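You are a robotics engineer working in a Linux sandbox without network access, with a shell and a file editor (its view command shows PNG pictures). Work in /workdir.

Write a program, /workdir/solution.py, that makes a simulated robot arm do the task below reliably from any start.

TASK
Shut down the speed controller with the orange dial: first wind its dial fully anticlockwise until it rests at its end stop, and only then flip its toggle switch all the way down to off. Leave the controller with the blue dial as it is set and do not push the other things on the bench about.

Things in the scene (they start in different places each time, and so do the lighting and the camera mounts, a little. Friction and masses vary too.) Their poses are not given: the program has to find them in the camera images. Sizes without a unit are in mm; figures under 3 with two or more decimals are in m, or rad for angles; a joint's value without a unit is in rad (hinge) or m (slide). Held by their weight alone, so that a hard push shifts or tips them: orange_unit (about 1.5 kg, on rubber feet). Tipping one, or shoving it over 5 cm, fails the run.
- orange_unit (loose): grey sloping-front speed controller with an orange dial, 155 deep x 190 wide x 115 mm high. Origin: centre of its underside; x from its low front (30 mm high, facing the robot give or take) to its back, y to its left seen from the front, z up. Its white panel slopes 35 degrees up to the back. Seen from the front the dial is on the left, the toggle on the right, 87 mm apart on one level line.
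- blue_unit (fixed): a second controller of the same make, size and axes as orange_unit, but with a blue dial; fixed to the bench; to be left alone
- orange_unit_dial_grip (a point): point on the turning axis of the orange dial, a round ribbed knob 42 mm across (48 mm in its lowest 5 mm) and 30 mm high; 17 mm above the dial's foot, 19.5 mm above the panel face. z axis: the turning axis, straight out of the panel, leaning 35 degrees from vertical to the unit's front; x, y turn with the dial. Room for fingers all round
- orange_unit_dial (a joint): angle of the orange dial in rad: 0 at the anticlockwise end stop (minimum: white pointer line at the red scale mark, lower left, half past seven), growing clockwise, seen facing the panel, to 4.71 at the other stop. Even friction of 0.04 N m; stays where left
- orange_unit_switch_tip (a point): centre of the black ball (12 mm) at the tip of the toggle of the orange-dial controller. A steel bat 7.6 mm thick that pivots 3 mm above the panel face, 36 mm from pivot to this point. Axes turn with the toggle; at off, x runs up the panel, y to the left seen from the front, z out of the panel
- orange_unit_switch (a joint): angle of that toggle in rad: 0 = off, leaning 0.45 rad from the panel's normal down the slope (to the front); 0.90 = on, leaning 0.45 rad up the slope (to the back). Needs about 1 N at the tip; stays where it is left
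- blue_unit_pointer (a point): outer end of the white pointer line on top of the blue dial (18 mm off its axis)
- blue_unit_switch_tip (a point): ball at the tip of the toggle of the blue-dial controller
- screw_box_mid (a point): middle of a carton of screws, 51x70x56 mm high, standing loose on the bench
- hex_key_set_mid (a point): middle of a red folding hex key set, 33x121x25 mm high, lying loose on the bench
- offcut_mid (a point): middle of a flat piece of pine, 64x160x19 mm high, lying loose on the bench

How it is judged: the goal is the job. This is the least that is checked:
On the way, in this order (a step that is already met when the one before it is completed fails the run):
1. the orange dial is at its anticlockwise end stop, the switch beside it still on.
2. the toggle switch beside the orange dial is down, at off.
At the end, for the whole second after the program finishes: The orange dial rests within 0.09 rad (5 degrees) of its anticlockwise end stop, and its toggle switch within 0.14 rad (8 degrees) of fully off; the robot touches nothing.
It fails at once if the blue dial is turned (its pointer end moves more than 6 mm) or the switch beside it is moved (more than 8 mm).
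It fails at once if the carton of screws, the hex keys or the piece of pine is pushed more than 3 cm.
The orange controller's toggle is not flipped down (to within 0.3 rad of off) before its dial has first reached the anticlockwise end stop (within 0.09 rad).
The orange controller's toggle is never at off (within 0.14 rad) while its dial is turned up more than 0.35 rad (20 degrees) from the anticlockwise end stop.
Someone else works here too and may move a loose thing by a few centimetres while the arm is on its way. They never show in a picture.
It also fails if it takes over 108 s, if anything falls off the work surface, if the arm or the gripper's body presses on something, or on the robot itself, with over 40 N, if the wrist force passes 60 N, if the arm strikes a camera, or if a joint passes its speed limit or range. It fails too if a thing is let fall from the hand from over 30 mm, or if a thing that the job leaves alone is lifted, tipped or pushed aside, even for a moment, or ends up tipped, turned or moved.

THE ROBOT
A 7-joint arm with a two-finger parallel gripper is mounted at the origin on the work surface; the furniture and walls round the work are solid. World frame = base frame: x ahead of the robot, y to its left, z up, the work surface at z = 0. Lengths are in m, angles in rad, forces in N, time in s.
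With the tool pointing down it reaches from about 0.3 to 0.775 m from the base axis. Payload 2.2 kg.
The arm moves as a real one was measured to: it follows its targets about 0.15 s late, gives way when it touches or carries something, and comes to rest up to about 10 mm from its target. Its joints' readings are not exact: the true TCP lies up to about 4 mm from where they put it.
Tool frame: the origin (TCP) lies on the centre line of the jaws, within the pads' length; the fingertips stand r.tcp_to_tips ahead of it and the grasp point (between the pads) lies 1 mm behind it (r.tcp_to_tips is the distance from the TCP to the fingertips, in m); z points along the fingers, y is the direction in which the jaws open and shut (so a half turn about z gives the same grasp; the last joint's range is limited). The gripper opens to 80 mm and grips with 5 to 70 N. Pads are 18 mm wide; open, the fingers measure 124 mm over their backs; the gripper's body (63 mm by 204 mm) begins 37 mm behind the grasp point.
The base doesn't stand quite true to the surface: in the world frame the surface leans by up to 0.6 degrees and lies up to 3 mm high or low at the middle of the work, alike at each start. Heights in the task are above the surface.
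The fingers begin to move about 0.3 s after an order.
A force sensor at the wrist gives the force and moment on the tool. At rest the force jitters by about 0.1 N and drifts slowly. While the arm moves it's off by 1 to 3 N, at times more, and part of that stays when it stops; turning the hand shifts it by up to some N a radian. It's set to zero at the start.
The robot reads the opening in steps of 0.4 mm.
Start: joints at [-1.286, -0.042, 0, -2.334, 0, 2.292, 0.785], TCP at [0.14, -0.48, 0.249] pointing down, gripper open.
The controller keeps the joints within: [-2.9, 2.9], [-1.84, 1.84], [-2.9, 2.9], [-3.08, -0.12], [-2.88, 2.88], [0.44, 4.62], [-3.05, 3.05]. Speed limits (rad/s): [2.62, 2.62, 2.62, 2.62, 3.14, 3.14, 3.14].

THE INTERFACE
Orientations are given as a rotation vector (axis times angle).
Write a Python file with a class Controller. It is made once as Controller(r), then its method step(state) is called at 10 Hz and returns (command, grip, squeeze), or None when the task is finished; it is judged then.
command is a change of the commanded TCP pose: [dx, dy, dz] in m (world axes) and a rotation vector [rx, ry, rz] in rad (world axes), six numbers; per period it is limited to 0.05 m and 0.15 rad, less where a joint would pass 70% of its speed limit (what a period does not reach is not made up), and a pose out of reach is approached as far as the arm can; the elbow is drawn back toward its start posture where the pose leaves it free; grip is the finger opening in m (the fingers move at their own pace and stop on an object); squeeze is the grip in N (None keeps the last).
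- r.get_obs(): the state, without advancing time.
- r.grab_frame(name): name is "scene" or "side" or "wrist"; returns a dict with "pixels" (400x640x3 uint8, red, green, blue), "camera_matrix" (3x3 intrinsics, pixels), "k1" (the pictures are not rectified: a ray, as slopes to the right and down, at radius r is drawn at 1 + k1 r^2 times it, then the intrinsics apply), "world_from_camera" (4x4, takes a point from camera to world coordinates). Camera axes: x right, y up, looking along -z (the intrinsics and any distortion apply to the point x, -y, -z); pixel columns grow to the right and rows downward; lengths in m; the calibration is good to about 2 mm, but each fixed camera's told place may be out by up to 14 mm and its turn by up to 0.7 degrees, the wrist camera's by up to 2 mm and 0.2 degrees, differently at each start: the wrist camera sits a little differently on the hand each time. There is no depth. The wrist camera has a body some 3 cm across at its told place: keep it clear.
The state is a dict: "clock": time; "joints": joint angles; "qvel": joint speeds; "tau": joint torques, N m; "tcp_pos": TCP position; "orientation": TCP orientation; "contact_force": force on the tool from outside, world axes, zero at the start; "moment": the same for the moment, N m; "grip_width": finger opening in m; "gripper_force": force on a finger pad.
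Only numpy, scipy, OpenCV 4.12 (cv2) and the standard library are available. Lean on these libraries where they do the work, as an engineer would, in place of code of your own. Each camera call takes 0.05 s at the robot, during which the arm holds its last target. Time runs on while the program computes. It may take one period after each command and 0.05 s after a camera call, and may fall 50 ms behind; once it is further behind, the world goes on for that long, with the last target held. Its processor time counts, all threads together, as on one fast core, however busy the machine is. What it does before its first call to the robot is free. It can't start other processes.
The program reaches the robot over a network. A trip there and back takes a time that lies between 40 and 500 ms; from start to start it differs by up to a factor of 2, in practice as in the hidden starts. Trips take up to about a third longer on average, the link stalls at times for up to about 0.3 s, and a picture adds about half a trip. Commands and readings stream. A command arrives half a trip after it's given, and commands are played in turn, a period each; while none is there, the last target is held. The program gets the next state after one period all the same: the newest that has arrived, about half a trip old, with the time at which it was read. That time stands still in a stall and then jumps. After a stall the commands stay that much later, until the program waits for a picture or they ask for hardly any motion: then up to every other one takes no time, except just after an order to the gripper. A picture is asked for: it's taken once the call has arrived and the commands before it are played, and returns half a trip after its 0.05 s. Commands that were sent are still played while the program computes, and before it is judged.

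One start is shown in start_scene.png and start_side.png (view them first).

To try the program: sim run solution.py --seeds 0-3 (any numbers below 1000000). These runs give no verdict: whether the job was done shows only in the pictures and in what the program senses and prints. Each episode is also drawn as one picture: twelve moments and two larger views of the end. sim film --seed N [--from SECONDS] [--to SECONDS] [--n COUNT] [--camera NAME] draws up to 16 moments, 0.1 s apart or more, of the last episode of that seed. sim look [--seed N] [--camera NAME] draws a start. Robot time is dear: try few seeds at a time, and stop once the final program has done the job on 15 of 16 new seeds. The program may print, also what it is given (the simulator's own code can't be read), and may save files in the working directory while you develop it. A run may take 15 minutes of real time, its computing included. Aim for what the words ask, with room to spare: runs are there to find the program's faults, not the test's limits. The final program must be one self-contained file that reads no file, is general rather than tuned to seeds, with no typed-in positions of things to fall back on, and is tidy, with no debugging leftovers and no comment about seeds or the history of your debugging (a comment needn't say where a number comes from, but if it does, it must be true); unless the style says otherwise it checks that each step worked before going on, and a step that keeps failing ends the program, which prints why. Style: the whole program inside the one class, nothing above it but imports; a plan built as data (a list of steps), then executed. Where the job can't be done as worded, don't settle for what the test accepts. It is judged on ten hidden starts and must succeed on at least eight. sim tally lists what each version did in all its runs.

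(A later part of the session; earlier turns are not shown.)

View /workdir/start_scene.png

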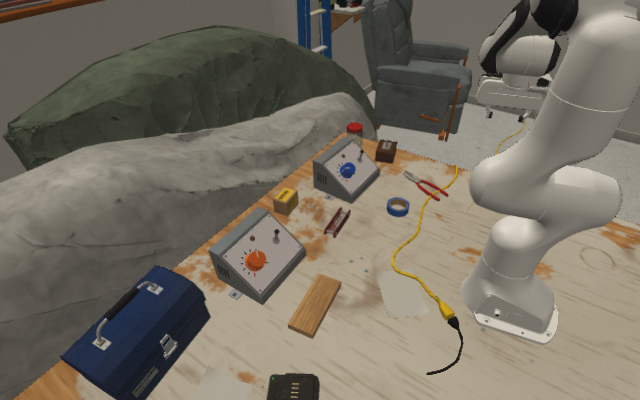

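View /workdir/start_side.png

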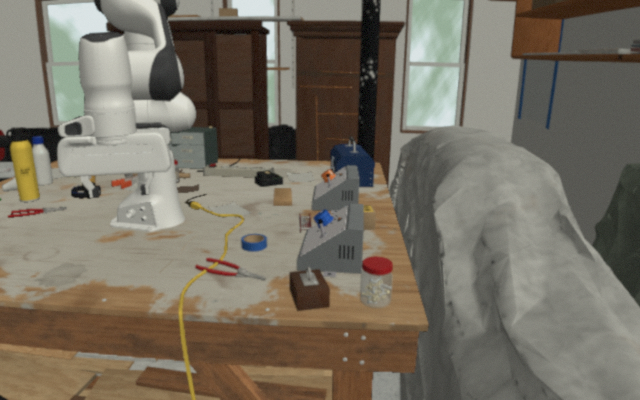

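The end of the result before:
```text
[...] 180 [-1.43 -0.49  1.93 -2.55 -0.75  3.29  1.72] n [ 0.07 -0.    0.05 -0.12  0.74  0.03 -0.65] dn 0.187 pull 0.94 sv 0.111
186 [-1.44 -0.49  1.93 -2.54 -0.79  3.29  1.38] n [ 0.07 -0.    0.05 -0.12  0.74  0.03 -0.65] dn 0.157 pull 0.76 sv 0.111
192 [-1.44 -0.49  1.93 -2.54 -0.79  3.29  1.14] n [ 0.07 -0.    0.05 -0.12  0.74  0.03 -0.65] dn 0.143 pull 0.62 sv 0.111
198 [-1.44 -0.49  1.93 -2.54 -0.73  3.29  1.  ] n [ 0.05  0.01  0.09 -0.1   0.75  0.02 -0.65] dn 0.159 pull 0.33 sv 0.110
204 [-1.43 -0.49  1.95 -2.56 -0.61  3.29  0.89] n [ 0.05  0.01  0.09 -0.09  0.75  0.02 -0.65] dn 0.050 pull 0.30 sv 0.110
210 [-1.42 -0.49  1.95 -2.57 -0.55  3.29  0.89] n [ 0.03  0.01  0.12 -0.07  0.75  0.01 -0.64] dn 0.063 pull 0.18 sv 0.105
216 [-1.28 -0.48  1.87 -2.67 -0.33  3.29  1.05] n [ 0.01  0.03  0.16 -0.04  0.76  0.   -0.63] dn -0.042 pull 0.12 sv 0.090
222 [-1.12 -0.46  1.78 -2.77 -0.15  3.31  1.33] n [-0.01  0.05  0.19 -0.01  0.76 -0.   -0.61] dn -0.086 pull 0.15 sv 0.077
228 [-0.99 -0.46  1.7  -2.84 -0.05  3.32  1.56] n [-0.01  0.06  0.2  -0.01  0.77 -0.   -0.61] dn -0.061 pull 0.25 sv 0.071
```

```bash
cd /workdir; cat > solution.py <<'E'
import cv2
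import numpy as np
from scipy.optimize import least_squares
from scipy.spatial.transform import Rotation


class Controller:
    """Winds the orange dial to its anticlockwise stop, then flips the toggle beside it off.

    Panel frame: origin at the middle of the white panel's face, x up the slope, y to the left
    seen from the front, z out of the panel. Actions are generators that yield one robot command
    per period and raise Fault when something is wrong. Units: m, rad, N, s.
    """

    class Fault(Exception):
        """A step did not work; the message says why."""

    # The controller unit, in the panel frame.
    SLOPE = np.radians(35)
    PANEL_HALF = np.array([0.063, 0.088])
    DIAL = np.array([0.0, 0.0416, 0.0])
    DIAL_RADIUS = 0.021
    DIAL_TOP = 0.0325
    DIAL_MIDDLE = 0.016
    DIAL_OVER_BENCH = 0.089
    DIAL_TRAVEL = 4.71
    STOP_BEARING = 0.75 * np.pi
    PIVOT = np.array([0.0, -0.0456, 0.003])
    BAT_LENGTH = 0.036
    BALL_RADIUS = 0.006
    TOGGLE_LEAN = 0.45

    # The robot.
    PERIOD = 0.1
    REACH = (0.3, 0.775)
    PAD_HALF_WIDTH = 0.009
    WRIST_RANGE = 2.45
    WRIST_LIMIT = 2.85

    # How the job is done. Heights are those of the fingertips over the panel.
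    VIEW_POINT = np.array([-0.015, 0.0, 0.10])
    HOVER_HEIGHT = 0.052
    GRIP_HEIGHT = 0.014
    PUSH_HEIGHT = 0.027
    OPEN = 0.07
    NARROW = 0.003
    SQUEEZE = 8.0
    OVERTURN = 0.3
    STOP_TORQUE = 0.14
    STOP_FORCE = 3.5
    BUMP_FORCE = 8.0
    DIAL_TOLERANCE = 0.05
    TOGGLE_TOLERANCE = 0.08
    LAST_RETRY_TIME = 90.0

    def __init__(self, r):
        self.r = r
        self.state = r.get_obs()
        self.goal_pos = np.array(self.state["tcp_pos"])
        self.goal_rot = Rotation.from_rotvec(self.state["orientation"])
        self.sent_pos, self.sent_rot = self.goal_pos, self.goal_rot
        self.trim_pos, self.trim_rot = np.zeros(3), Rotation.identity()
        self.opening = self.OPEN
        self.rough_dial = None
        self.panel_pos = self.panel_rot = None
        self.dial_angle = self.toggle_angle = None
        self.twist = self.stroke = 0.0
        self.plan = [
            dict(name="spot the orange dial", tries=3,
                 actions=[self.spot_dial]),
            dict(name="survey the controller", tries=3,
                 actions=[self.swing_to_unit, self.look]),
            dict(name="wind the dial to its stop", tries=4,
                 actions=[self.hover_over_dial, self.grip_dial, self.turn_dial, self.back_off,
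                          self.inspect, self.check_dial]),
            dict(name="flip the toggle off", tries=3,
                 actions=[self.hover_behind_toggle, self.push_toggle, self.back_off,
                          self.inspect, self.check_toggle]),
            dict(name="confirm that the dial is still at its stop", tries=1,
                 actions=[self.check_dial]),
        ]
        self.commands = self.execute()

    def step(self, state):
        self.state = state
        return next(self.commands, None)

    def execute(self):
        """Runs the plan; a failed step is tried again once the hand is clear of the panel."""
        for step in self.plan:
            for attempt in range(1, step["tries"] + 1):
                try:
                    for action in step["actions"]:
                        yield from action() or ()
                    break
                except self.Fault as fault:
                    print(f"Could not {step['name']} (try {attempt}): {fault}")
                    yield from self.back_off()
                    if attempt == step["tries"] or self.state["clock"] > self.LAST_RETRY_TIME:
                        print("Giving up.")
                        return
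        print(f"Done: dial at {self.dial_angle:.3f} rad, toggle at {self.toggle_angle:.3f} rad.")

    # ------------------------------------------------------------------ actions

    def spot_dial(self):
        """Finds the orange dial roughly, from the scene camera."""
        yield self.command()
        self.rough_dial = self.find_dial(self.r.grab_frame("scene"))

    def swing_to_unit(self):
        """Swings round the base, above everything, to where the wrist camera sees the unit."""
        bearing = np.arctan2(self.rough_dial[1], self.rough_dial[0])
        start = np.arctan2(self.goal_pos[1], self.goal_pos[0])
        end_rot = (Rotation.from_euler("z", bearing) * Rotation.from_euler("y", -0.6 * self.SLOPE)
                   * Rotation.from_euler("x", np.pi))
        end_pos = self.rough_dial - end_rot.apply([0.02, -0.02, 0.14])
        swing = Rotation.from_euler("z", bearing - start)
        pos, rot = self.goal_pos, self.goal_rot
        shift = swing.inv().apply(end_pos) - pos
        turn = (swing.inv() * end_rot * rot.inv()).as_rotvec()
        for u in self.ramp(1.5 + 1.6 * abs(bearing - start)):
            partial = Rotation.from_euler("z", u * (bearing - start))
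            self.goal_pos = partial.apply(pos + u ** 3 * shift)
            self.goal_rot = partial * Rotation.from_rotvec(u ** 2 * turn) * rot
            yield self.command()
        yield from self.rest()

    def inspect(self):
        """Looks at the whole panel from a little way off."""
        self.opening = self.OPEN
        yield from self.glide(*self.hand_pose(self.VIEW_POINT))
        yield from self.rest()
        yield from self.look()

    def look(self):
        """Measures the panel's pose, the dial's angle and the toggle's angle."""
        frame = yield from self.locate_panel()
        self.dial_angle = self.read_dial(frame)
        self.toggle_angle = self.read_toggle(frame)

    def hover_over_dial(self):
        """Lines up over the dial, the hand twisted so that the wrist has room for the stroke."""
        self.opening = self.OPEN
        point = self.DIAL + [0, 0, self.HOVER_HEIGHT]
        yield from self.glide(*self.hand_pose(point))
        yield from self.rest()
        wrist = self.state["joints"][6]
        self.stroke = min(max(self.dial_angle, 0) + self.OVERTURN, 2 * self.WRIST_RANGE)
        self.twist = np.clip(self.stroke / 2, self.stroke - self.WRIST_RANGE - wrist,
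                             self.WRIST_RANGE - wrist)
        yield from self.line_up(point, self.twist)

    def grip_dial(self):
        """Lowers the open fingers round the dial and closes them lightly."""
        yield from self.lower(self.DIAL + [0, 0, self.GRIP_HEIGHT], self.twist)
        self.free_force = yield from self.mean_force()
        self.opening = 0.0
        for _ in range(18):
            yield self.command()
            if self.state["grip_width"] < 2.4 * self.DIAL_RADIUS:
                self.give_way()
        width = self.state["grip_width"]
        if abs(width - 2 * self.DIAL_RADIUS) > 0.005:
            raise self.Fault(f"the fingers closed to {1000 * width:.0f} mm, not on the dial")

    def turn_dial(self):
        """Turns anticlockwise until the stop is felt; the light grip slips there harmlessly."""
        start_rot, axis = self.goal_rot, self.panel_rot.apply([0, 0, 1])
        free_torque = axis @ self.state["moment"]
        turned = speed = 0.0
        while turned < self.stroke and self.state["joints"][6] > -self.WRIST_LIMIT:
            speed = min(speed + 0.15, np.clip(self.dial_angle - turned, 0.2, 0.6))
            turned += speed * self.PERIOD
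            self.goal_rot = Rotation.from_rotvec(turned * axis) * start_rot
            self.give_way()
            yield self.command()
        for _ in range(8):
            self.give_way()
            yield self.command()

    def hover_behind_toggle(self):
        """Lines the nearly shut fingers up above the spot just up the slope from the ball."""
        if self.toggle_angle < self.TOGGLE_TOLERANCE:
            yield from self.inspect()
        point = self.behind_ball(2 * self.TOGGLE_LEAN, 0.009)
        point[2] = self.HOVER_HEIGHT + 0.005
        yield from self.line_up(point, 0.0)
        self.opening = self.NARROW
        yield from self.hold(1.5)

    def push_toggle(self):
        """Sweeps the ball down the slope, the last bit in small steps until the stop is felt."""
        yield from self.lower(self.behind_ball(2 * self.TOGGLE_LEAN, 0.009), 0.0)
        down_slope = self.panel_rot.apply([-1, 0, 0])
        free_force = yield from self.mean_force()
        yield from self.glide(*self.hand_pose(self.behind_ball(0.0, 0.003)), speed=0.025,
                              guarded=True)
        end_pos = self.hand_pose(self.behind_ball(0.0, -0.004))[0]
        for _ in range(10):
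            yield from self.rest()
            force = yield from self.mean_force()
            left = (end_pos - self.state["tcp_pos"]) @ down_slope
            if (free_force - force) @ down_slope > self.STOP_FORCE or left < 0:
                break
            self.goal_pos = self.goal_pos + max(0.0015, left - 0.006) * down_slope
        yield from self.glide(self.goal_pos - 0.01 * down_slope, self.goal_rot)

    def back_off(self):
        """Lets go of the dial, if it is held, and draws straight out from the panel."""
        if self.panel_pos is None:
            return
        if self.opening == 0.0:
            self.opening = self.OPEN
            yield from self.hold(1.2)
        normal = self.panel_rot.apply([0, 0, 1])
        height = (self.goal_pos - self.panel_pos) @ normal - self.r.tcp_to_tips
        rise = max(self.HOVER_HEIGHT + 0.01 - height, 0.0)
        yield from self.glide(self.goal_pos + rise * normal, self.goal_rot, speed=0.08)
        yield from self.hold(0.2)

    def check_dial(self):
        if self.dial_angle > self.DIAL_TOLERANCE:
            raise self.Fault(f"the dial is {self.dial_angle:.2f} rad from its stop")

    def check_toggle(self):
        if self.toggle_angle > self.TOGGLE_TOLERANCE:
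            raise self.Fault(f"the toggle is {self.toggle_angle:.2f} rad from off")

    # ------------------------------------------------------------------- motion

    def command(self):
        """The command towards the goal pose plus the trim that offsets the arm's sag and drag."""
        pos, rot = self.goal_pos + self.trim_pos, self.trim_rot * self.goal_rot
        change = np.r_[pos - self.sent_pos, (rot * self.sent_rot.inv()).as_rotvec()]
        self.sent_pos, self.sent_rot = pos, rot
        return change, self.opening, self.SQUEEZE

    def ramp(self, duration):
        """Progress from 0 to 1 with a smooth start and end, one value per period."""
        count = int(np.ceil(duration / self.PERIOD))
        u = np.arange(1, count + 1) / count
        return u * u * (3 - 2 * u)

    def hold(self, duration):
        for _ in range(round(duration / self.PERIOD)):
            yield self.command()

    def rest(self):
        """Waits until the commands have been played and the arm stands still."""
        start, track = self.state["clock"], []
        while self.state["clock"] < start + 2.0:
            yield self.command()
            now, pos = self.state["clock"], self.state["tcp_pos"]
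            track.append((now, np.array(pos)))
            earlier = [p for t, p in track if t < now - 0.18]
            if now > start + 0.75 and earlier and np.linalg.norm(pos - earlier[-1]) < 0.0005:
                return

    def glide(self, pos, rot, speed=0.12, guarded=False):
        """Moves the goal along a straight line; if guarded, a bump is a fault."""
        start_pos, start_rot = self.goal_pos, self.goal_rot
        turn = (rot * start_rot.inv()).as_rotvec()
        free_force = np.array(self.state["contact_force"])
        duration = 0.3 + max(np.linalg.norm(pos - start_pos) / speed, np.linalg.norm(turn) / 0.9)
        for u in self.ramp(duration):
            self.goal_pos = start_pos + u * (pos - start_pos)
            self.goal_rot = Rotation.from_rotvec(u * turn) * start_rot
            yield self.command()
            force = np.linalg.norm(self.state["contact_force"] - free_force)
            if guarded and force > self.BUMP_FORCE:
                raise self.Fault(f"the hand met {force:.0f} N on its way")

    def settle(self, tolerance, rounds):
        """Adjusts the trim until the arm rests at the goal."""
        yield from self.rest()
        for _ in range(rounds):
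            miss = self.goal_pos - self.state["tcp_pos"]
            skew = self.goal_rot * Rotation.from_rotvec(self.state["orientation"]).inv()
            if np.linalg.norm(miss) < tolerance and skew.magnitude() < 0.025:
                return
            self.trim_pos = self.trim_pos + 0.9 * miss
            self.trim_rot = Rotation.from_rotvec(0.7 * skew.as_rotvec()) * self.trim_rot
            yield from self.rest()

    def line_up(self, point, twist):
        """Goes to a point of the panel frame, and follows if the unit turns out to have moved."""
        for _ in range(3):
            pos, rot = self.hand_pose(point, twist)
            yield from self.glide(pos, rot)
            yield from self.settle(0.003, 1)
            yield from self.locate_panel()
            if np.linalg.norm(self.hand_pose(point, twist)[0] - pos) < 0.005:
                return
        raise self.Fault("the unit does not stay in one place")

    def lower(self, point, twist):
        """Goes in to a point of the panel frame, watching the wrist force."""
        free_force = np.array(self.state["contact_force"])
        yield from self.glide(*self.hand_pose(point + [0, 0, 0.004], twist), speed=0.04,
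                              guarded=True)
        self.goal_pos = self.hand_pose(point, twist)[0]
        self.trim_pos = self.trim_pos + self.panel_rot.apply([0, 0, 0.004])
        yield from self.settle(0.0015, 3)
        force = np.linalg.norm(self.state["contact_force"] - free_force)
        if force > self.BUMP_FORCE:
            raise self.Fault(f"the fingers press on something with {force:.0f} N")

    def mean_force(self):
        samples = []
        for _ in range(2):
            samples.append(np.array(self.state["contact_force"]))
            yield self.command()
        return np.mean(samples + [self.state["contact_force"]], axis=0)

    def give_way(self):
        """Yields to the force on the hand, so that the held dial does not drag the unit along."""
        force = self.state["contact_force"] - self.free_force
        size = np.linalg.norm(force)
        if size > 2.0:
            self.trim_pos = self.trim_pos + 0.00008 * (1 - 2.0 / size) * force

    def hand_pose(self, point, twist=0.0):
        """TCP pose with the fingertips at a point of the panel frame, square to the panel."""
        pos = self.to_world(point + [0, 0, self.r.tcp_to_tips])
        return pos, self.panel_rot * Rotation.from_euler("XZ", [np.pi, twist])

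    def ball(self, angle):
        """The centre of the toggle's ball in the panel frame."""
        lean = angle - self.TOGGLE_LEAN
        return self.PIVOT + self.BAT_LENGTH * np.array([np.sin(lean), 0, np.cos(lean)])

    def behind_ball(self, angle, gap):
        """The fingertip point that leaves a gap between the fingers' side and the ball."""
        x, y, _ = self.ball(angle)
        return np.array([x + self.BALL_RADIUS + self.PAD_HALF_WIDTH + gap, y, self.PUSH_HEIGHT])

    # ------------------------------------------------------------------- vision

    def to_world(self, points):
        return self.panel_pos + points @ self.panel_rot.as_matrix().T

    @staticmethod
    def project(frame, points):
        """Pixel positions of world points."""
        pose, matrix = frame["world_from_camera"], frame["camera_matrix"]
        local = (points - pose[:3, 3]) @ pose[:3, :3]
        slopes = local[..., :2] / local[..., 2:] * [-1, 1]
        slopes = slopes * (1 + frame["k1"] * np.sum(slopes ** 2, axis=-1, keepdims=True))
        return slopes * np.diag(matrix)[:2] + matrix[:2, 2]

    @staticmethod
    def sample(image, pixels):
        """Image values at a two-dimensional array of pixel positions."""
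        return cv2.remap(image.astype(np.float32), pixels.astype(np.float32), None,
                         cv2.INTER_LINEAR, borderMode=cv2.BORDER_REPLICATE)

    def find_dial(self, frame):
        """The middle of the dial: the fattest vivid orange patch of its size within reach."""
        hsv = cv2.cvtColor(frame["pixels"], cv2.COLOR_RGB2HSV)
        mask = cv2.inRange(hsv, (4, 175, 50), (18, 255, 255))
        mask = cv2.morphologyEx(mask, cv2.MORPH_CLOSE, np.ones((3, 3), np.uint8))
        pose, matrix = frame["world_from_camera"], frame["camera_matrix"]
        found = []
        for outline in cv2.findContours(mask, cv2.RETR_EXTERNAL, cv2.CHAIN_APPROX_SIMPLE)[0]:
            hull = cv2.convexHull(outline)
            moments = cv2.moments(hull)
            if moments["m00"] < 40:
                continue
            pixel = np.array([[[moments["m10"], moments["m01"]]]]) / moments["m00"]
            x, y = cv2.undistortPoints(pixel, matrix, np.array([frame["k1"], 0, 0, 0]))[0, 0]
            ray = pose[:3, :3] @ [x, -y, -1]
            depth = (self.DIAL_OVER_BENCH - pose[2, 3]) / ray[2]
            point = pose[:3, 3] + depth * ray
            size = np.array(cv2.minAreaRect(hull)[1]) * depth / matrix[0, 0]
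            filled = cv2.contourArea(outline) / moments["m00"]
            if (self.REACH[0] < np.hypot(*point[:2]) < self.REACH[1]
                    and size.min() > 0.028 and size.max() < 0.075 and filled > 0.6):
                found.append((size.min() * filled, point))
        if not found:
            raise self.Fault("no orange dial in the picture")
        return max(found, key=lambda item: item[0])[1]

    def locate_panel(self):
        """Fits the panel's pose to a fresh wrist picture, which it returns."""
        yield self.command()
        frame = self.r.grab_frame("wrist")
        self.fit_panel(frame)
        yield self.command()
        return frame

    def fit_panel(self, frame):
        """Starts from the dial, searches the unit's heading, then fits the panel's four edges."""
        self.rough_dial = self.find_dial(frame)
        grey = cv2.cvtColor(frame["pixels"], cv2.COLOR_RGB2GRAY)
        along = np.linspace(-0.8, 0.8, 24)[:, None]
        sides = [np.array(side) for side in ([1, 0, 0], [-1, 0, 0], [0, 1, 0], [0, -1, 0])]
        half = np.r_[self.PANEL_HALF, 0]
        rim = np.vstack([half * (side + along * side[[1, 0, 2]]) for side in sides])
        outward = np.repeat(sides, len(along), axis=0)
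        offsets = np.arange(-0.008, 0.0081, 0.0004)
        probes = rim[:, None] + offsets[:, None] * outward[:, None]

        def rotation(pose):
            return Rotation.from_euler("ZYX", pose[3:] - [0, self.SLOPE, 0])

        def pixels(pose, points):
            return self.project(frame, pose[:3] + points @ rotation(pose).as_matrix().T)

        def edges(pose):
            """Per probe: is it in view, does the white end along it, and at what offset."""
            where = pixels(pose, probes)
            visible = self.unobstructed(frame, where).all(axis=1)
            values = self.sample(grey, where)
            fall = (values[:, :-4] - values[:, 4:]) / (values[:, :3].mean(1, keepdims=True) + 1)
            before, peak, after = fall[:, :-2], fall[:, 1:-1], fall[:, 2:]
            is_edge = (peak > 0.06) & (peak >= before) & (peak > after)
            first = np.arange(len(rim)), is_edge.argmax(axis=1)
            curve = np.minimum(before[first] - 2 * peak[first] + after[first], -1e-6)
            index = first[1] + 3 + np.clip(0.5 * (before[first] - after[first]) / curve, -1, 1)
            offset = np.interp(index, np.arange(len(offsets)), offsets)
            return visible, visible & is_edge.any(axis=1), offset

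        def refine(pose):
            for _ in range(4):
                _, hit, offset = edges(pose)
                seen = pixels(pose, rim + offset[:, None] * outward)[hit]

                def misfit(trial):
                    ends = pixels(trial, rim[hit])
                    tangent = pixels(trial, (rim + 0.001 * outward[:, [1, 0, 2]])[hit]) - ends
                    gap = seen - ends
                    across = gap[:, 0] * tangent[:, 1] - gap[:, 1] * tangent[:, 0]
                    return np.r_[across / np.linalg.norm(tangent, axis=1), 60 * trial[4:]]

                pose = least_squares(misfit, pose, loss="soft_l1", f_scale=0.5,
                                     x_scale=[0.1, 0.1, 0.1, 1, 1, 1], max_nfev=12).x
            return pose

        def agreement(pose, width):
            _, hit, offset = edges(pose)
            return np.sum(hit * np.exp(-(offset / width) ** 2))

        guesses = []
        for heading in np.arange(-1.0, 1.01, 0.04):
            pose = np.array([0, 0, 0, heading, 0, 0])
            pose[:3] = self.rough_dial - rotation(pose).apply(self.DIAL + [0, 0, self.DIAL_MIDDLE])
            guesses.append(pose)
        pose = refine(max(guesses, key=lambda guess: agreement(guess, 0.005)))
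        visible, hit, offset = edges(pose)
        fitted = hit & (np.abs(offset) < 0.0008)
        if np.sum(fitted.reshape(4, -1).sum(axis=1) >= 5) < 3 or fitted.sum() < 0.65 * visible.sum():
            raise self.Fault("the panel's edges do not fit the picture")
        self.panel_pos, self.panel_rot = pose[:3], rotation(pose)

    def unobstructed(self, frame, pixels):
        """Which wrist camera pixels lie in the picture and clear of the fingers and the hand."""
        height, width = frame["pixels"].shape[:2]
        hand = Rotation.from_rotvec(self.state["orientation"])
        gap = self.state["grip_width"] / 2 - 0.005
        tips = np.array([[self.PAD_HALF_WIDTH + 0.005, side, self.r.tcp_to_tips]
                         for side in (-gap, gap)])
        left, right = self.project(frame, self.state["tcp_pos"] + hand.apply(tips))
        column, row = pixels[..., 0], pixels[..., 1]
        inside = (column > 1) & (column < width - 2) & (row > 1) & (row < 0.93 * height)
        return inside & ((row < left[1]) | ((column > left[0]) & (column < right[0])))

    def read_dial(self, frame):
        """The dial's angle, from the direction of the white line on its top."""
        grid = np.stack(np.meshgrid(*[np.arange(-0.017, 0.0171, 0.0004)] * 2), axis=-1)
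        points = self.DIAL + np.dstack([grid, np.full(grid.shape[:2], self.DIAL_TOP)])
        blue = self.sample(frame["pixels"][..., 2], self.project(frame, self.to_world(points)))
        on_top = np.linalg.norm(grid, axis=-1) < 0.017
        blue, grid = blue[on_top] - np.median(blue[on_top]), grid[on_top]
        line = grid[blue > 0.5 * blue.max()]
        if blue.max() < 20 or len(line) < 80:
            raise self.Fault("the dial's pointer line cannot be seen")
        middle = line.mean(axis=0)
        direction = np.linalg.svd(line - middle, full_matrices=False)[2][0]
        direction = direction * np.sign(direction @ middle)
        angle = self.STOP_BEARING - np.arctan2(direction[1], direction[0])
        dead_zone = np.pi - self.DIAL_TRAVEL / 2
        return (angle + dead_zone) % (2 * np.pi) - dead_zone

    def read_toggle(self, frame):
        """The toggle's angle: where on its arc a dark disc of the ball's size fits best."""
        angles = np.arange(-0.2, 2 * self.TOGGLE_LEAN + 0.2, 0.01)
        centres = self.to_world(np.array([self.ball(angle) for angle in angles]))
        sight = centres - frame["world_from_camera"][:3, 3]
        right = np.cross(sight, self.panel_rot.apply([1, 0, 0]))
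        up = np.cross(right, sight)
        right, up = (v[:, None] / np.linalg.norm(v, axis=1)[:, None, None] for v in (right, up))
        turn = np.linspace(0, 2 * np.pi, 32, endpoint=False)[:, None]
        ring = self.BALL_RADIUS * (np.cos(turn) * right + np.sin(turn) * up)
        grey = cv2.cvtColor(frame["pixels"], cv2.COLOR_RGB2GRAY)
        inner, outer = (self.sample(grey, self.project(frame, centres[:, None] + scale * ring))
                        .mean(axis=1) for scale in (0.8, 1.2))
        contrast = 1 - inner / (outer + 1)
        if contrast.max() < 0.2:
            raise self.Fault("the toggle's ball cannot be seen")
        return angles[contrast.argmax()]
E
cat > v0.py <<'E'
import cv2,numpy as np,pickle,glob,time
from solution import Controller
np.set_printoptions(precision=4,suppress=True,linewidth=200)
class Rr:
    tcp_to_tips=.008
    def get_obs(s): return s.o
for fn in sorted(glob.glob('d/p1*')):
    o,log=pickle.load(open(fn,'rb'))
    r=Rr();r.o=o[0]['obs'];c=Controller(r);print(c.find_dial(o[0]))
    for f in o[1:7]:
        c.state=f['obs'];t=time.time()
        try:
            c.fit_panel(f);print(c.panel_pos,c.panel_rot.as_euler('ZYX'),c.rough_dial-c.to_world(c.DIAL+[0,0,.016]),'%.3f'%c.read_dial(f),'%.2fs'%(time.time()-t),end=' ');print(c.read_toggle(f))
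        except c.Fault as e: print(e)
E
python3 v0.py
```

```text
[ 0.4966 -0.1644  0.089 ]
[ 0.515  -0.219   0.0809] [ 0.2792 -0.599  -0.0031] [ 0.0023  0.0012 -0.005 ] 1.639 0.03s 0.860000000000001
[ 0.5158 -0.2191  0.0804] [ 0.2799 -0.6011 -0.0081] [ 0.0014  0.0012 -0.0044] 1.644 0.03s 0.850000000000001
[ 0.5159 -0.2187  0.0803] [ 0.2788 -0.6071 -0.0074] [ 0.0021 -0.0002 -0.0042] 1.647 0.03s 0.870000000000001
[ 0.5168 -0.2198  0.081 ] [ 0.2812 -0.6125 -0.0134] [ 0.0024  0.0018 -0.0046] 1.649 0.03s 0.870000000000001
[ 0.5152 -0.2191  0.0799] [ 0.28   -0.6048 -0.0108] [ 0.0015 -0.0013 -0.0037] 1.644 0.03s 0.870000000000001
[ 0.515  -0.219   0.0798] [ 0.2807 -0.611  -0.0122] [ 0.0035  0.0013 -0.0035] 1.637 0.03s 0.880000000000001
[0.4964 0.2687 0.089 ]
[0.511  0.2028 0.0755] [-0.2389 -0.6013 -0.0104] [ 0.0001 -0.0002  0.0007] 2.648 0.03s 0.8100000000000009
[0.5115 0.2028 0.0751] [-0.2389 -0.6047 -0.0121] [-0.     -0.0001  0.0012] 2.648 0.03s 0.820000000000001
[0.5112 0.2032 0.0752] [-0.2388 -0.6118 -0.0063] [0.0001 0.0002 0.0009] 2.654 0.03s 0.830000000000001
[0.5112 0.2043 0.0749] [-0.2404 -0.6118 -0.0101] [-0.0005 -0.0011  0.0013] 2.654 0.03s 0.830000000000001
[0.5126 0.2032 0.0759] [-0.2404 -0.6102 -0.0062] [-0.0002  0.0002  0.0002] 2.655 0.03s 0.860000000000001
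[0.5108 0.2035 0.0746] [-0.2369 -0.6118 -0.0246] [-0.0006 -0.0006  0.0022] 2.651 0.03s 0.820000000000001
```

```bash
cd /workdir; cat > wrap.txt <<'E'

import pickle,time
Base=Controller
class Controller(Base):
    def __init__(s,r):
        s.L=[];s.F=[];s.ph='';np.set_printoptions(precision=4,suppress=True,linewidth=200)
        Base.__init__(s,r)
    def step(s,st):
        out=Base.step(s,st)
        g=s.commands;names=[]
        while g is not None and hasattr(g,'gi_code'): names.append(g.gi_code.co_name);g=g.gi_yieldfrom
        s.L.append(dict(st=st,goal=s.goal_pos,rot=s.goal_rot.as_rotvec(),trim=s.trim_pos,ph='/'.join(names[1:]),pp=s.panel_pos,pr=None if s.panel_rot is None else s.panel_rot.as_rotvec()))
        if out is None or st['clock']>104:
            fn='d/run_%d.pkl'%int(time.time()*10);pickle.dump((s.L,s.F),open(fn,'wb'));print(fn)
        return out
    def fit_panel(s,f):
        f['obs']=s.state;s.F.append(f)
        Base.fit_panel(s,f)
        try: x='dial %.3f tog %.2f'%(s.read_dial(f),s.read_toggle(f))
        except s.Fault as e: x=str(e)
        print('%.1f'%s.state['clock'],s.panel_pos,s.panel_rot.as_euler('ZYX'),x,np.round(s.state['joints'],2))
E
cat > go.sh <<'E'
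cat solution.py wrap.txt > dev.py; sim run dev.py --seeds $1
E
cat > show.py <<'E'
import sys,pickle,glob,numpy as np,cv2
from scipy.spatial.transform import Rotation as R
np.set_printoptions(precision=1,suppress=True,linewidth=220,floatmode='fixed',sign=' ')
fn=sorted(glob.glob('d/run_*'))[int(sys.argv[1])];L,F=pickle.load(open(fn,'rb'));print(fn)
k=int(sys.argv[2]);pat=sys.argv[3:] 
for l in L[::k]:
    if l['pp'] is None or (pat and not any(p in l['ph'] for p in pat)): continue
    s=l['st'];P=R.from_rotvec(l['pr']).inv();H=R.from_rotvec(s['orientation'])
    e=(P*H*R.from_euler('X',np.pi)).as_euler('XYZ');g=(P*R.from_rotvec(l['rot'])*R.from_euler('X',np.pi)).as_euler('XYZ')
    print('%5.1f %-28s'%(s['clock'],l['ph'][:28]),'tcp',P.apply(s['tcp_pos']-l['pp'])*1e3,'goal',P.apply(l['goal']-l['pp'])*1e3,'trim',P.apply(l['trim'])*1e3,'tilt',np.degrees(e[:2]),'a %.2f/%.2f'%(e[2],g[2]),'F',P.apply(s['contact_force']),'Mz %.3f'%P.apply(s['moment'])[2],'w %.1f %.1f'%(s['grip_width']*1e3,s['gripper_force']),'q57 %.2f %.2f'%(s['joints'][4],s['joints'][6]))
im=[f['pixels'][...,::-1] for f in F][:8];im+=[im[0]*0]*(len(im)%2)
cv2.imwrite('m.png',np.vstack([np.hstack(im[i:i+2]) for i in range(0,len(im),2)]))
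E
sh go.sh 2; python3 show.py -1 3 grip turn push back
```

View /workdir/m.png

```text
seed 2: ran (45.56 s)
  peaks (forces smoothed over 0.04 s; joint_speed as a share of its limit): {'wrist_N': 7.75, 'joint_speed': 0.7}
  printed:
    6.2 [0.5122 0.2022 0.076 ] [-0.238  -0.6042 -0.0099] dial 2.647 tog 0.82 [ 0.13 -0.08  0.34 -2.63  0.15  2.89  0.64]
    11.8 [0.5123 0.2025 0.0755] [-0.2384 -0.6117 -0.011 ] dial 2.658 tog 0.83 [ 0.52  0.28 -0.06 -2.33 -1.37  2.81  2.64]
    32.9 [0.5119 0.2019 0.0751] [-0.2369 -0.6085 -0.0115] dial 0.007 tog 0.82 [ 0.72  0.12 -0.26 -2.5  -1.46  2.78  2.83]
    Could not flip the toggle off (try 1): no orange dial in the picture
    Could not flip the toggle off (try 2): no orange dial in the picture
    Could not flip the toggle off (try 3): no orange dial in the picture
    Giving up.
    d/run_17992240487.pkl
seed 2 drawn, picture: /workdir/pics/film_4_2.png
1 run
d/run_17992240487.pkl
 12.7 grip_dial/lower/glide        tcp [  0.8  40.0  62.8] goal [  0.6  41.2  58.0] trim [ -2.8   9.9 -20.2] tilt [ 1.1  2.3] a 0.13/0.07 F [ 0.1  0.5  0.4] Mz -0.003 w 69.9 0.0 q57 -1.37 2.64
 13.0 grip_dial/lower/glide        tcp [  0.8  40.0  62.8] goal [  0.4  41.4  47.5] trim [ -2.8   9.9 -20.2] tilt [ 1.1  2.3] a 0.13/0.07 F [ 0.1  0.4  0.2] Mz -0.009 w 69.9 0.0 q57 -1.37 2.64
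 13.3 grip_dial/lower/glide        tcp [  1.3  39.3  62.4] goal [  0.2  41.5  35.0] trim [ -2.8   9.9 -20.2] tilt [ 1.0  2.2] a 0.13/0.07 F [ 0.0  1.0  0.4] Mz 0.001 w 69.9 0.0 q57 -1.37 2.64
 13.6 grip_dial/lower/glide        tcp [  1.2  36.9  55.1] goal [  0.0  41.6  26.7] trim [ -2.8   9.9 -20.2] tilt [ 0.5  2.0] a 0.13/0.07 F [ 0.5 -0.2  0.9] Mz -0.011 w 69.9 0.0 q57 -1.40 2.66
 13.9 grip_dial/lower/settle/rest  tcp [  1.2  36.4  41.8] goal [  0.0  41.6  22.0] trim [ -2.8   9.9 -16.2] tilt [-0.0  1.6] a 0.13/0.07 F [ 0.2  1.0  0.6] Mz -0.011 w 69.9 0.0 q57 -1.43 2.69
 14.1 grip_dial/lower/settle/rest  tcp [  1.5  36.7  34.0] goal [  0.0  41.6  22.0] trim [ -2.8   9.9 -16.2] tilt [-0.3  1.3] a 0.13/0.07 F [ 0.3  0.9  0.4] Mz -0.023 w 69.9 0.0 q57 -1.45 2.71
 14.5 grip_dial/lower/settle/rest  tcp [  2.0  37.3  30.6] goal [  0.0  41.6  22.0] trim [ -2.8   9.9 -16.2] tilt [-0.4  1.1] a 0.13/0.07 F [-0.2  0.6  0.3] Mz -0.028 w 69.9 0.0 q57 -1.45 2.72
 14.8 grip_dial/lower/settle/rest  tcp [  2.2  37.5  30.7] goal [  0.0  41.6  22.0] trim [ -4.7  13.6 -24.0] tilt [-0.4  1.1] a 0.13/0.07 F [-0.3  0.5  0.5] Mz -0.025 w 69.9 0.0 q57 -1.45 2.72
 15.1 grip_dial/lower/settle/rest  tcp [  2.3  37.5  30.7] goal [  0.0  41.6  22.0] trim [ -4.7  13.6 -24.0] tilt [-0.3  1.0] a 0.13/0.07 F [-0.4  0.8  0.5] Mz -0.025 w 69.9 0.0 q57 -1.45 2.72
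 15.4 grip_dial/lower/settle/rest  tcp [-0.8 40.2 23.8] goal [  0.0  41.6  22.0] trim [ -4.7  13.6 -24.0] tilt [-0.2  0.4] a 0.10/0.07 F [-0.0  0.4  0.5] Mz -0.021 w 69.9 0.0 q57 -1.50 2.81
 15.7 grip_dial/lower/settle/rest  tcp [  0.3  41.6  22.1] goal [  0.0  41.6  22.0] trim [ -4.7  13.6 -24.0] tilt [-0.1  0.2] a 0.09/0.07 F [ 0.1  0.5  0.5] Mz -0.022 w 69.9 0.0 q57 -1.50 2.82
 16.0 grip_dial/mean_force         tcp [  0.2  41.6  22.1] goal [  0.0  41.6  22.0] trim [ -4.7  13.6 -24.0] tilt [-0.1  0.2] a 0.09/0.07 F [-0.3  0.4  0.7] Mz -0.022 w 69.9 0.0 q57 -1.50 2.82
 16.3 grip_dial                    tcp [  0.2  41.6  22.1] goal [  0.0  41.6  22.0] trim [ -4.7  13.6 -24.0] tilt [-0.1  0.2] a 0.09/0.07 F [-0.3  0.5  0.6] Mz -0.016 w 69.9 0.0 q57 -1.50 2.82
 16.6 grip_dial                    tcp [  0.2  41.6  22.1] goal [  0.0  41.6  22.0] trim [ -4.7  13.6 -24.0] tilt [-0.1  0.2] a 0.09/0.07 F [-0.4  0.7  0.6] Mz -0.028 w 69.9 0.0 q57 -1.50 2.82
 16.8 grip_dial                    tcp [  0.2  41.6  22.1] goal [  0.0  41.6  22.0] trim [ -4.7  13.6 -24.0] tilt [-0.1  0.2] a 0.09/0.07 F [-0.1  0.6  0.4] Mz -0.017 w 69.9 0.0 q57 -1.50 2.82
 17.2 grip_dial                    tcp [  0.2  42.0  22.3] goal [  0.0  41.6  22.0] trim [ -4.7  13.7 -24.1] tilt [-0.0  0.3] a 0.09/0.07 F [-1.6  3.3 -2.0] Mz 0.005 w 42.0 2.0 q57 -1.50 2.82
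 17.5 grip_dial                    tcp [  0.1  42.2  22.3] goal [  0.0  41.6  22.0] trim [ -4.7  13.7 -24.1] tilt [ 0.0  0.3] a 0.09/0.07 F [-0.7 -0.1  2.0] Mz -0.026 w 41.6 8.0 q57 -1.50 2.82
 17.8 grip_dial                    tcp [  0.1  42.2  22.3] goal [  0.0  41.6  22.0] trim [ -4.7  13.7 -24.1] tilt [ 0.0  0.3] a 0.09/0.07 F [-0.8 -0.0  2.1] Mz -0.025 w 41.6 8.0 q57 -1.50 2.82
 18.1 turn_dial                    tcp [  0.1  42.2  22.3] goal [  0.0  41.6  22.0] trim [ -4.7  13.7 -24.1] tilt [ 0.0  0.3] a 0.09/0.16 F [-0.6  0.0  1.9] Mz -0.031 w 41.6 8.0 q57 -1.50 2.82
 18.4 turn_dial                    tcp [  0.1  42.2  22.3] goal [  0.0  41.6  22.0] trim [ -4.7  13.7 -24.1] tilt [ 0.0  0.3] a 0.09/0.34 F [-0.8 -0.7  2.0] Mz -0.030 w 41.6 8.0 q57 -1.50 2.82
 18.7 turn_dial                    tcp [  0.1  42.2  22.3] goal [  0.0  41.6  22.0] trim [ -4.7  13.7 -24.1] tilt [ 0.0  0.3] a 0.13/0.52 F [ 0.4 -0.7  2.1] Mz -0.067 w 41.6 8.0 q57 -1.50 2.78
 19.0 turn_dial                    tcp [  0.2  42.3  22.3] goal [  0.0  41.6  22.0] trim [ -4.9  13.6 -23.9] tilt [-0.1  0.4] a 0.28/0.70 F [-2.4 -1.3  2.6] Mz -0.064 w 41.6 8.0 q57 -1.49 2.62
 19.3 turn_dial                    tcp [  0.2  42.3  22.2] goal [  0.0  41.6  22.0] trim [ -5.1  13.2 -23.3] tilt [-0.6  1.2] a 0.47/0.88 F [-2.1 -3.4  7.3] Mz -0.028 w 41.6 8.0 q57 -1.44 2.38
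 19.5 turn_dial                    tcp [  0.3  42.3  22.2] goal [  0.0  41.6  22.0] trim [ -5.5  12.6 -22.4] tilt [-0.7  1.5] a 0.56/1.06 F [-2.3 -2.4  5.7] Mz -0.059 w 41.6 8.0 q57 -1.43 2.28
 19.9 turn_dial                    tcp [  0.2  42.4  22.1] goal [  0.0  41.6  22.0] trim [ -5.8  12.1 -21.8] tilt [-1.3  2.2] a 0.76/1.24 F [-2.4 -2.5  4.3] Mz -0.043 w 41.6 8.0 q57 -1.38 2.04
 20.2 turn_dial                    tcp [  0.1  42.4  22.0] goal [  0.0  41.6  22.0] trim [ -5.7  11.8 -21.3] tilt [-2.0  2.3] a 0.92/1.42 F [ 0.3 -1.1  3.6] Mz -0.057 w 42.0 8.0 q57 -1.36 1.86
 20.5 turn_dial                    tcp [  0.1  42.4  22.1] goal [  0.0  41.6  22.0] trim [ -5.7  11.8 -21.3] tilt [-3.0  2.3] a 1.13/1.60 F [-1.3  0.5 -0.7] Mz -0.088 w 42.0 8.0 q57 -1.33 1.63
 20.8 turn_dial                    tcp [  0.1  42.4  22.3] goal [  0.0  41.6  22.0] trim [ -5.8  11.9 -21.7] tilt [-3.8  2.1] a 1.30/1.78 F [-0.8  2.1 -2.7] Mz -0.106 w 42.0 8.0 q57 -1.32 1.45
 21.1 turn_dial                    tcp [  0.1  42.4  22.3] goal [  0.0  41.6  22.0] trim [ -5.7  12.1 -22.3] tilt [-4.6  1.7] a 1.47/1.96 F [-0.2  2.2 -4.2] Mz -0.101 w 42.0 8.0 q57 -1.31 1.28
 21.4 turn_dial                    tcp [  0.0  42.4  22.4] goal [  0.0  41.6  22.0] trim [ -5.8  12.3 -22.7] tilt [-5.4  1.1] a 1.66/2.14 F [-0.3  1.2 -3.1] Mz -0.093 w 42.0 8.0 q57 -1.31 1.10
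 21.7 turn_dial                    tcp [  0.0  42.5  22.5] goal [  0.0  41.6  22.0] trim [ -5.8  12.3 -23.1] tilt [-6.1  0.6] a 1.83/2.30 F [ 0.3 -0.5 -1.7] Mz -0.092 w 42.0 8.1 q57 -1.31 0.94
 22.0 turn_dial                    tcp [-0.0 42.5 22.8] goal [  0.0  41.6  22.0] trim [ -5.7  12.1 -23.4] tilt [-6.8  0.1] a 2.00/2.41 F [ 1.2 -0.7 -2.1] Mz -0.074 w 42.0 8.1 q57 -1.31 0.77
 22.3 turn_dial                    tcp [-0.0 42.5 23.1] goal [  0.0  41.6  22.0] trim [ -5.6  12.1 -23.6] tilt [-7.3 -0.4] a 2.17/2.50 F [ 1.1 -0.8 -0.6] Mz -0.071 w 42.0 8.2 q57 -1.31 0.61
 22.6 turn_dial                    tcp [-0.0 42.6 23.2] goal [  0.0  41.6  22.0] trim [ -5.5  12.0 -23.7] tilt [-7.6 -0.9] a 2.31/2.56 F [ 1.0 -1.9 -0.4] Mz -0.081 w 42.3 8.2 q57 -1.32 0.48
 22.9 turn_dial                    tcp [-0.0 42.6 23.2] goal [  0.0  41.6  22.0] trim [ -5.4  11.9 -23.7] tilt [-7.7 -1.4] a 2.41/2.62 F [ 0.5 -1.8  0.2] Mz -0.082 w 42.3 8.3 q57 -1.33 0.39
 23.2 turn_dial                    tcp [-0.1 42.7 23.1] goal [  0.0  41.6  22.0] trim [ -5.4  11.8 -23.7] tilt [-7.7 -1.8] a 2.49/2.68 F [ 0.9 -1.7  0.6] Mz -0.086 w 42.3 8.3 q57 -1.34 0.32
 23.5 turn_dial                    tcp [-0.1 42.7 23.0] goal [  0.0  41.6  22.0] trim [ -5.4  11.6 -23.7] tilt [-7.7 -2.1] a 2.55/2.74 F [ 0.3 -2.2  1.7] Mz -0.106 w 42.3 8.3 q57 -1.34 0.27
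 23.8 turn_dial                    tcp [-0.1 42.8 22.9] goal [  0.0  41.6  22.0] trim [ -5.3  11.4 -23.6] tilt [-7.7 -2.4] a 2.61/2.80 F [-0.1 -2.9  2.0] Mz -0.127 w 42.3 8.3 q57 -1.35 0.22
 24.1 turn_dial                    tcp [-0.1 42.8 22.8] goal [  0.0  41.6  22.0] trim [ -5.4  10.9 -23.4] tilt [-7.7 -2.7] a 2.67/2.86 F [-0.3 -3.1  2.1] Mz -0.137 w 42.3 8.3 q57 -1.36 0.17
 24.4 turn_dial                    tcp [-0.2 42.8 22.8] goal [  0.0  41.6  22.0] trim [ -5.4  10.6 -23.2] tilt [-7.6 -3.0] a 2.73/2.92 F [-0.7 -2.8  2.0] Mz -0.138 w 42.3 8.3 q57 -1.37 0.12
 24.7 turn_dial                    tcp [-0.2 42.8 22.7] goal [  0.0  41.6  22.0] trim [ -5.5  10.2 -23.2] tilt [-7.6 -3.3] a 2.79/2.98 F [-0.9 -2.8  0.2] Mz -0.213 w 42.3 8.3 q57 -1.38 0.07
 24.9 turn_dial                    tcp [-0.8 42.8 22.5] goal [  0.0  41.6  22.0] trim [ -5.5  10.2 -23.1] tilt [-7.5 -3.5] a 2.82/3.04 F [-1.0 -1.2  1.5] Mz -0.373 w 42.7 8.1 q57 -1.38 0.04
 25.2 turn_dial                    tcp [-1.9 43.0 22.3] goal [  0.0  41.6  22.0] trim [ -5.5  10.2 -23.1] tilt [-7.5 -3.7] a 2.89/3.04 F [-1.8 -0.6  1.0] Mz -0.399 w 42.7 8.0 q57 -1.39 -0.01
 25.6 turn_dial                    tcp [-3.5 43.1 22.2] goal [  0.0  41.6  22.0] trim [ -5.6  10.1 -23.1] tilt [-7.3 -4.0] a 2.96/3.04 F [-3.1 -0.6  1.1] Mz -0.398 w 42.7 8.0 q57 -1.40 -0.07
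 25.8 back_off/hold                tcp [-3.5 43.0 22.2] goal [  0.0  41.6  22.0] trim [ -5.7  10.0 -23.0] tilt [-7.3 -4.1] a 2.99/3.04 F [-2.5 -0.6  1.7] Mz -0.469 w 42.7 8.0 q57 -1.41 -0.09
 26.2 back_off/hold                tcp [-3.4 43.0 22.2] goal [  0.0  41.6  22.0] trim [ -5.7  10.0 -23.0] tilt [-7.3 -4.2] a 3.00/3.04 F [-2.3 -0.7  0.6] Mz -0.457 w 42.7 8.0 q57 -1.41 -0.10
 26.4 back_off/hold                tcp [-3.4 43.0 22.2] goal [  0.0  41.6  22.0] trim [ -5.7  10.0 -23.0] tilt [-7.3 -4.2] a 3.00/3.04 F [-2.6 -0.7  0.4] Mz -0.470 w 42.7 8.0 q57 -1.41 -0.10
 26.8 back_off/hold                tcp [-3.4 42.9 22.2] goal [  0.0  41.6  22.0] trim [ -5.7  10.0 -23.0] tilt [-7.3 -4.3] a 3.00/3.04 F [-0.8 -0.0  0.2] Mz -0.082 w 44.2 0.0 q57 -1.41 -0.10
 27.1 back_off/glide               tcp [-2.7 42.3 22.0] goal [  0.0  41.6  23.6] trim [ -5.7  10.0 -23.0] tilt [-7.4 -4.3] a 3.01/3.04 F [-1.1 -0.5  0.5] Mz -0.072 w 69.6 0.0 q57 -1.41 -0.11
 27.4 back_off/glide               tcp [-2.6 42.4 22.1] goal [  0.0  41.6  42.0] trim [ -5.7  10.0 -23.0] tilt [-7.4 -4.4] a 3.01/3.04 F [-1.5 -0.3  0.7] Mz -0.072 w 69.9 0.0 q57 -1.41 -0.11
 27.7 back_off/glide               tcp [-2.6 42.5 22.2] goal [  0.0  41.6  63.9] trim [ -5.7  10.0 -23.0] tilt [-7.4 -4.4] a 3.01/3.04 F [-1.0 -0.4  0.6] Mz -0.075 w 69.9 0.0 q57 -1.41 -0.11
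 28.0 back_off/hold                tcp [-2.7 48.3 28.5] goal [  0.0  41.6  70.0] trim [ -5.7  10.0 -23.0] tilt [-6.7 -4.7] a 3.02/3.04 F [-0.9  0.0 -0.2] Mz -0.064 w 69.9 0.0 q57 -1.41 -0.12
 38.0 back_off/glide               tcp [ 39.4 -45.2  65.9] goal [ 39.7 -45.6  67.5] trim [ -3.6  11.8 -24.0] tilt [ 0.8 -0.2] a 0.01/-0.00 F [-0.0  0.7  0.5] Mz -0.001 w 69.9 0.0 q57 -1.58 2.79
 38.3 back_off/hold                tcp [ 39.3 -45.2  65.9] goal [ 39.7 -45.6  70.0] trim [ -3.6  11.8 -24.0] tilt [ 0.8 -0.2] a 0.01/-0.00 F [ 0.0  0.5  0.2] Mz -0.005 w 69.9 0.0 q57 -1.58 2.79
 39.8 back_off/glide               tcp [ 39.2 -44.9  65.9] goal [ 39.7 -45.6  65.8] trim [ -3.6  11.8 -24.0] tilt [ 1.0 -0.0] a 0.01/-0.00 F [-0.2  0.7  0.5] Mz -0.011 w 69.9 0.0 q57 -1.58 2.79
 40.9 back_off/glide               tcp [ 39.0 -44.7  65.9] goal [ 39.7 -45.6  70.0] trim [ -3.6  11.8 -24.0] tilt [ 1.1  0.1] a 0.01/-0.00 F [-0.2  0.4  0.2] Mz -0.002 w 69.9 0.0 q57 -1.58 2.79
 43.3 back_off/glide               tcp [ 38.9 -44.5  65.9] goal [ 39.7 -45.6  69.2] trim [ -3.6  11.8 -24.0] tilt [ 1.2  0.2] a 0.01/-0.00 F [-0.3  0.8  0.6] Mz -0.006 w 69.9 0.0 q57 -1.58 2.78
 43.6 back_off/hold                tcp [ 38.9 -44.5  65.9] goal [ 39.7 -45.6  70.0] trim [ -3.6  11.8 -24.0] tilt [ 1.2  0.2] a 0.01/-0.00 F [-0.1  0.6  0.6] Mz 0.006 w 69.9 0.0 q57 -1.58 2.78
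```

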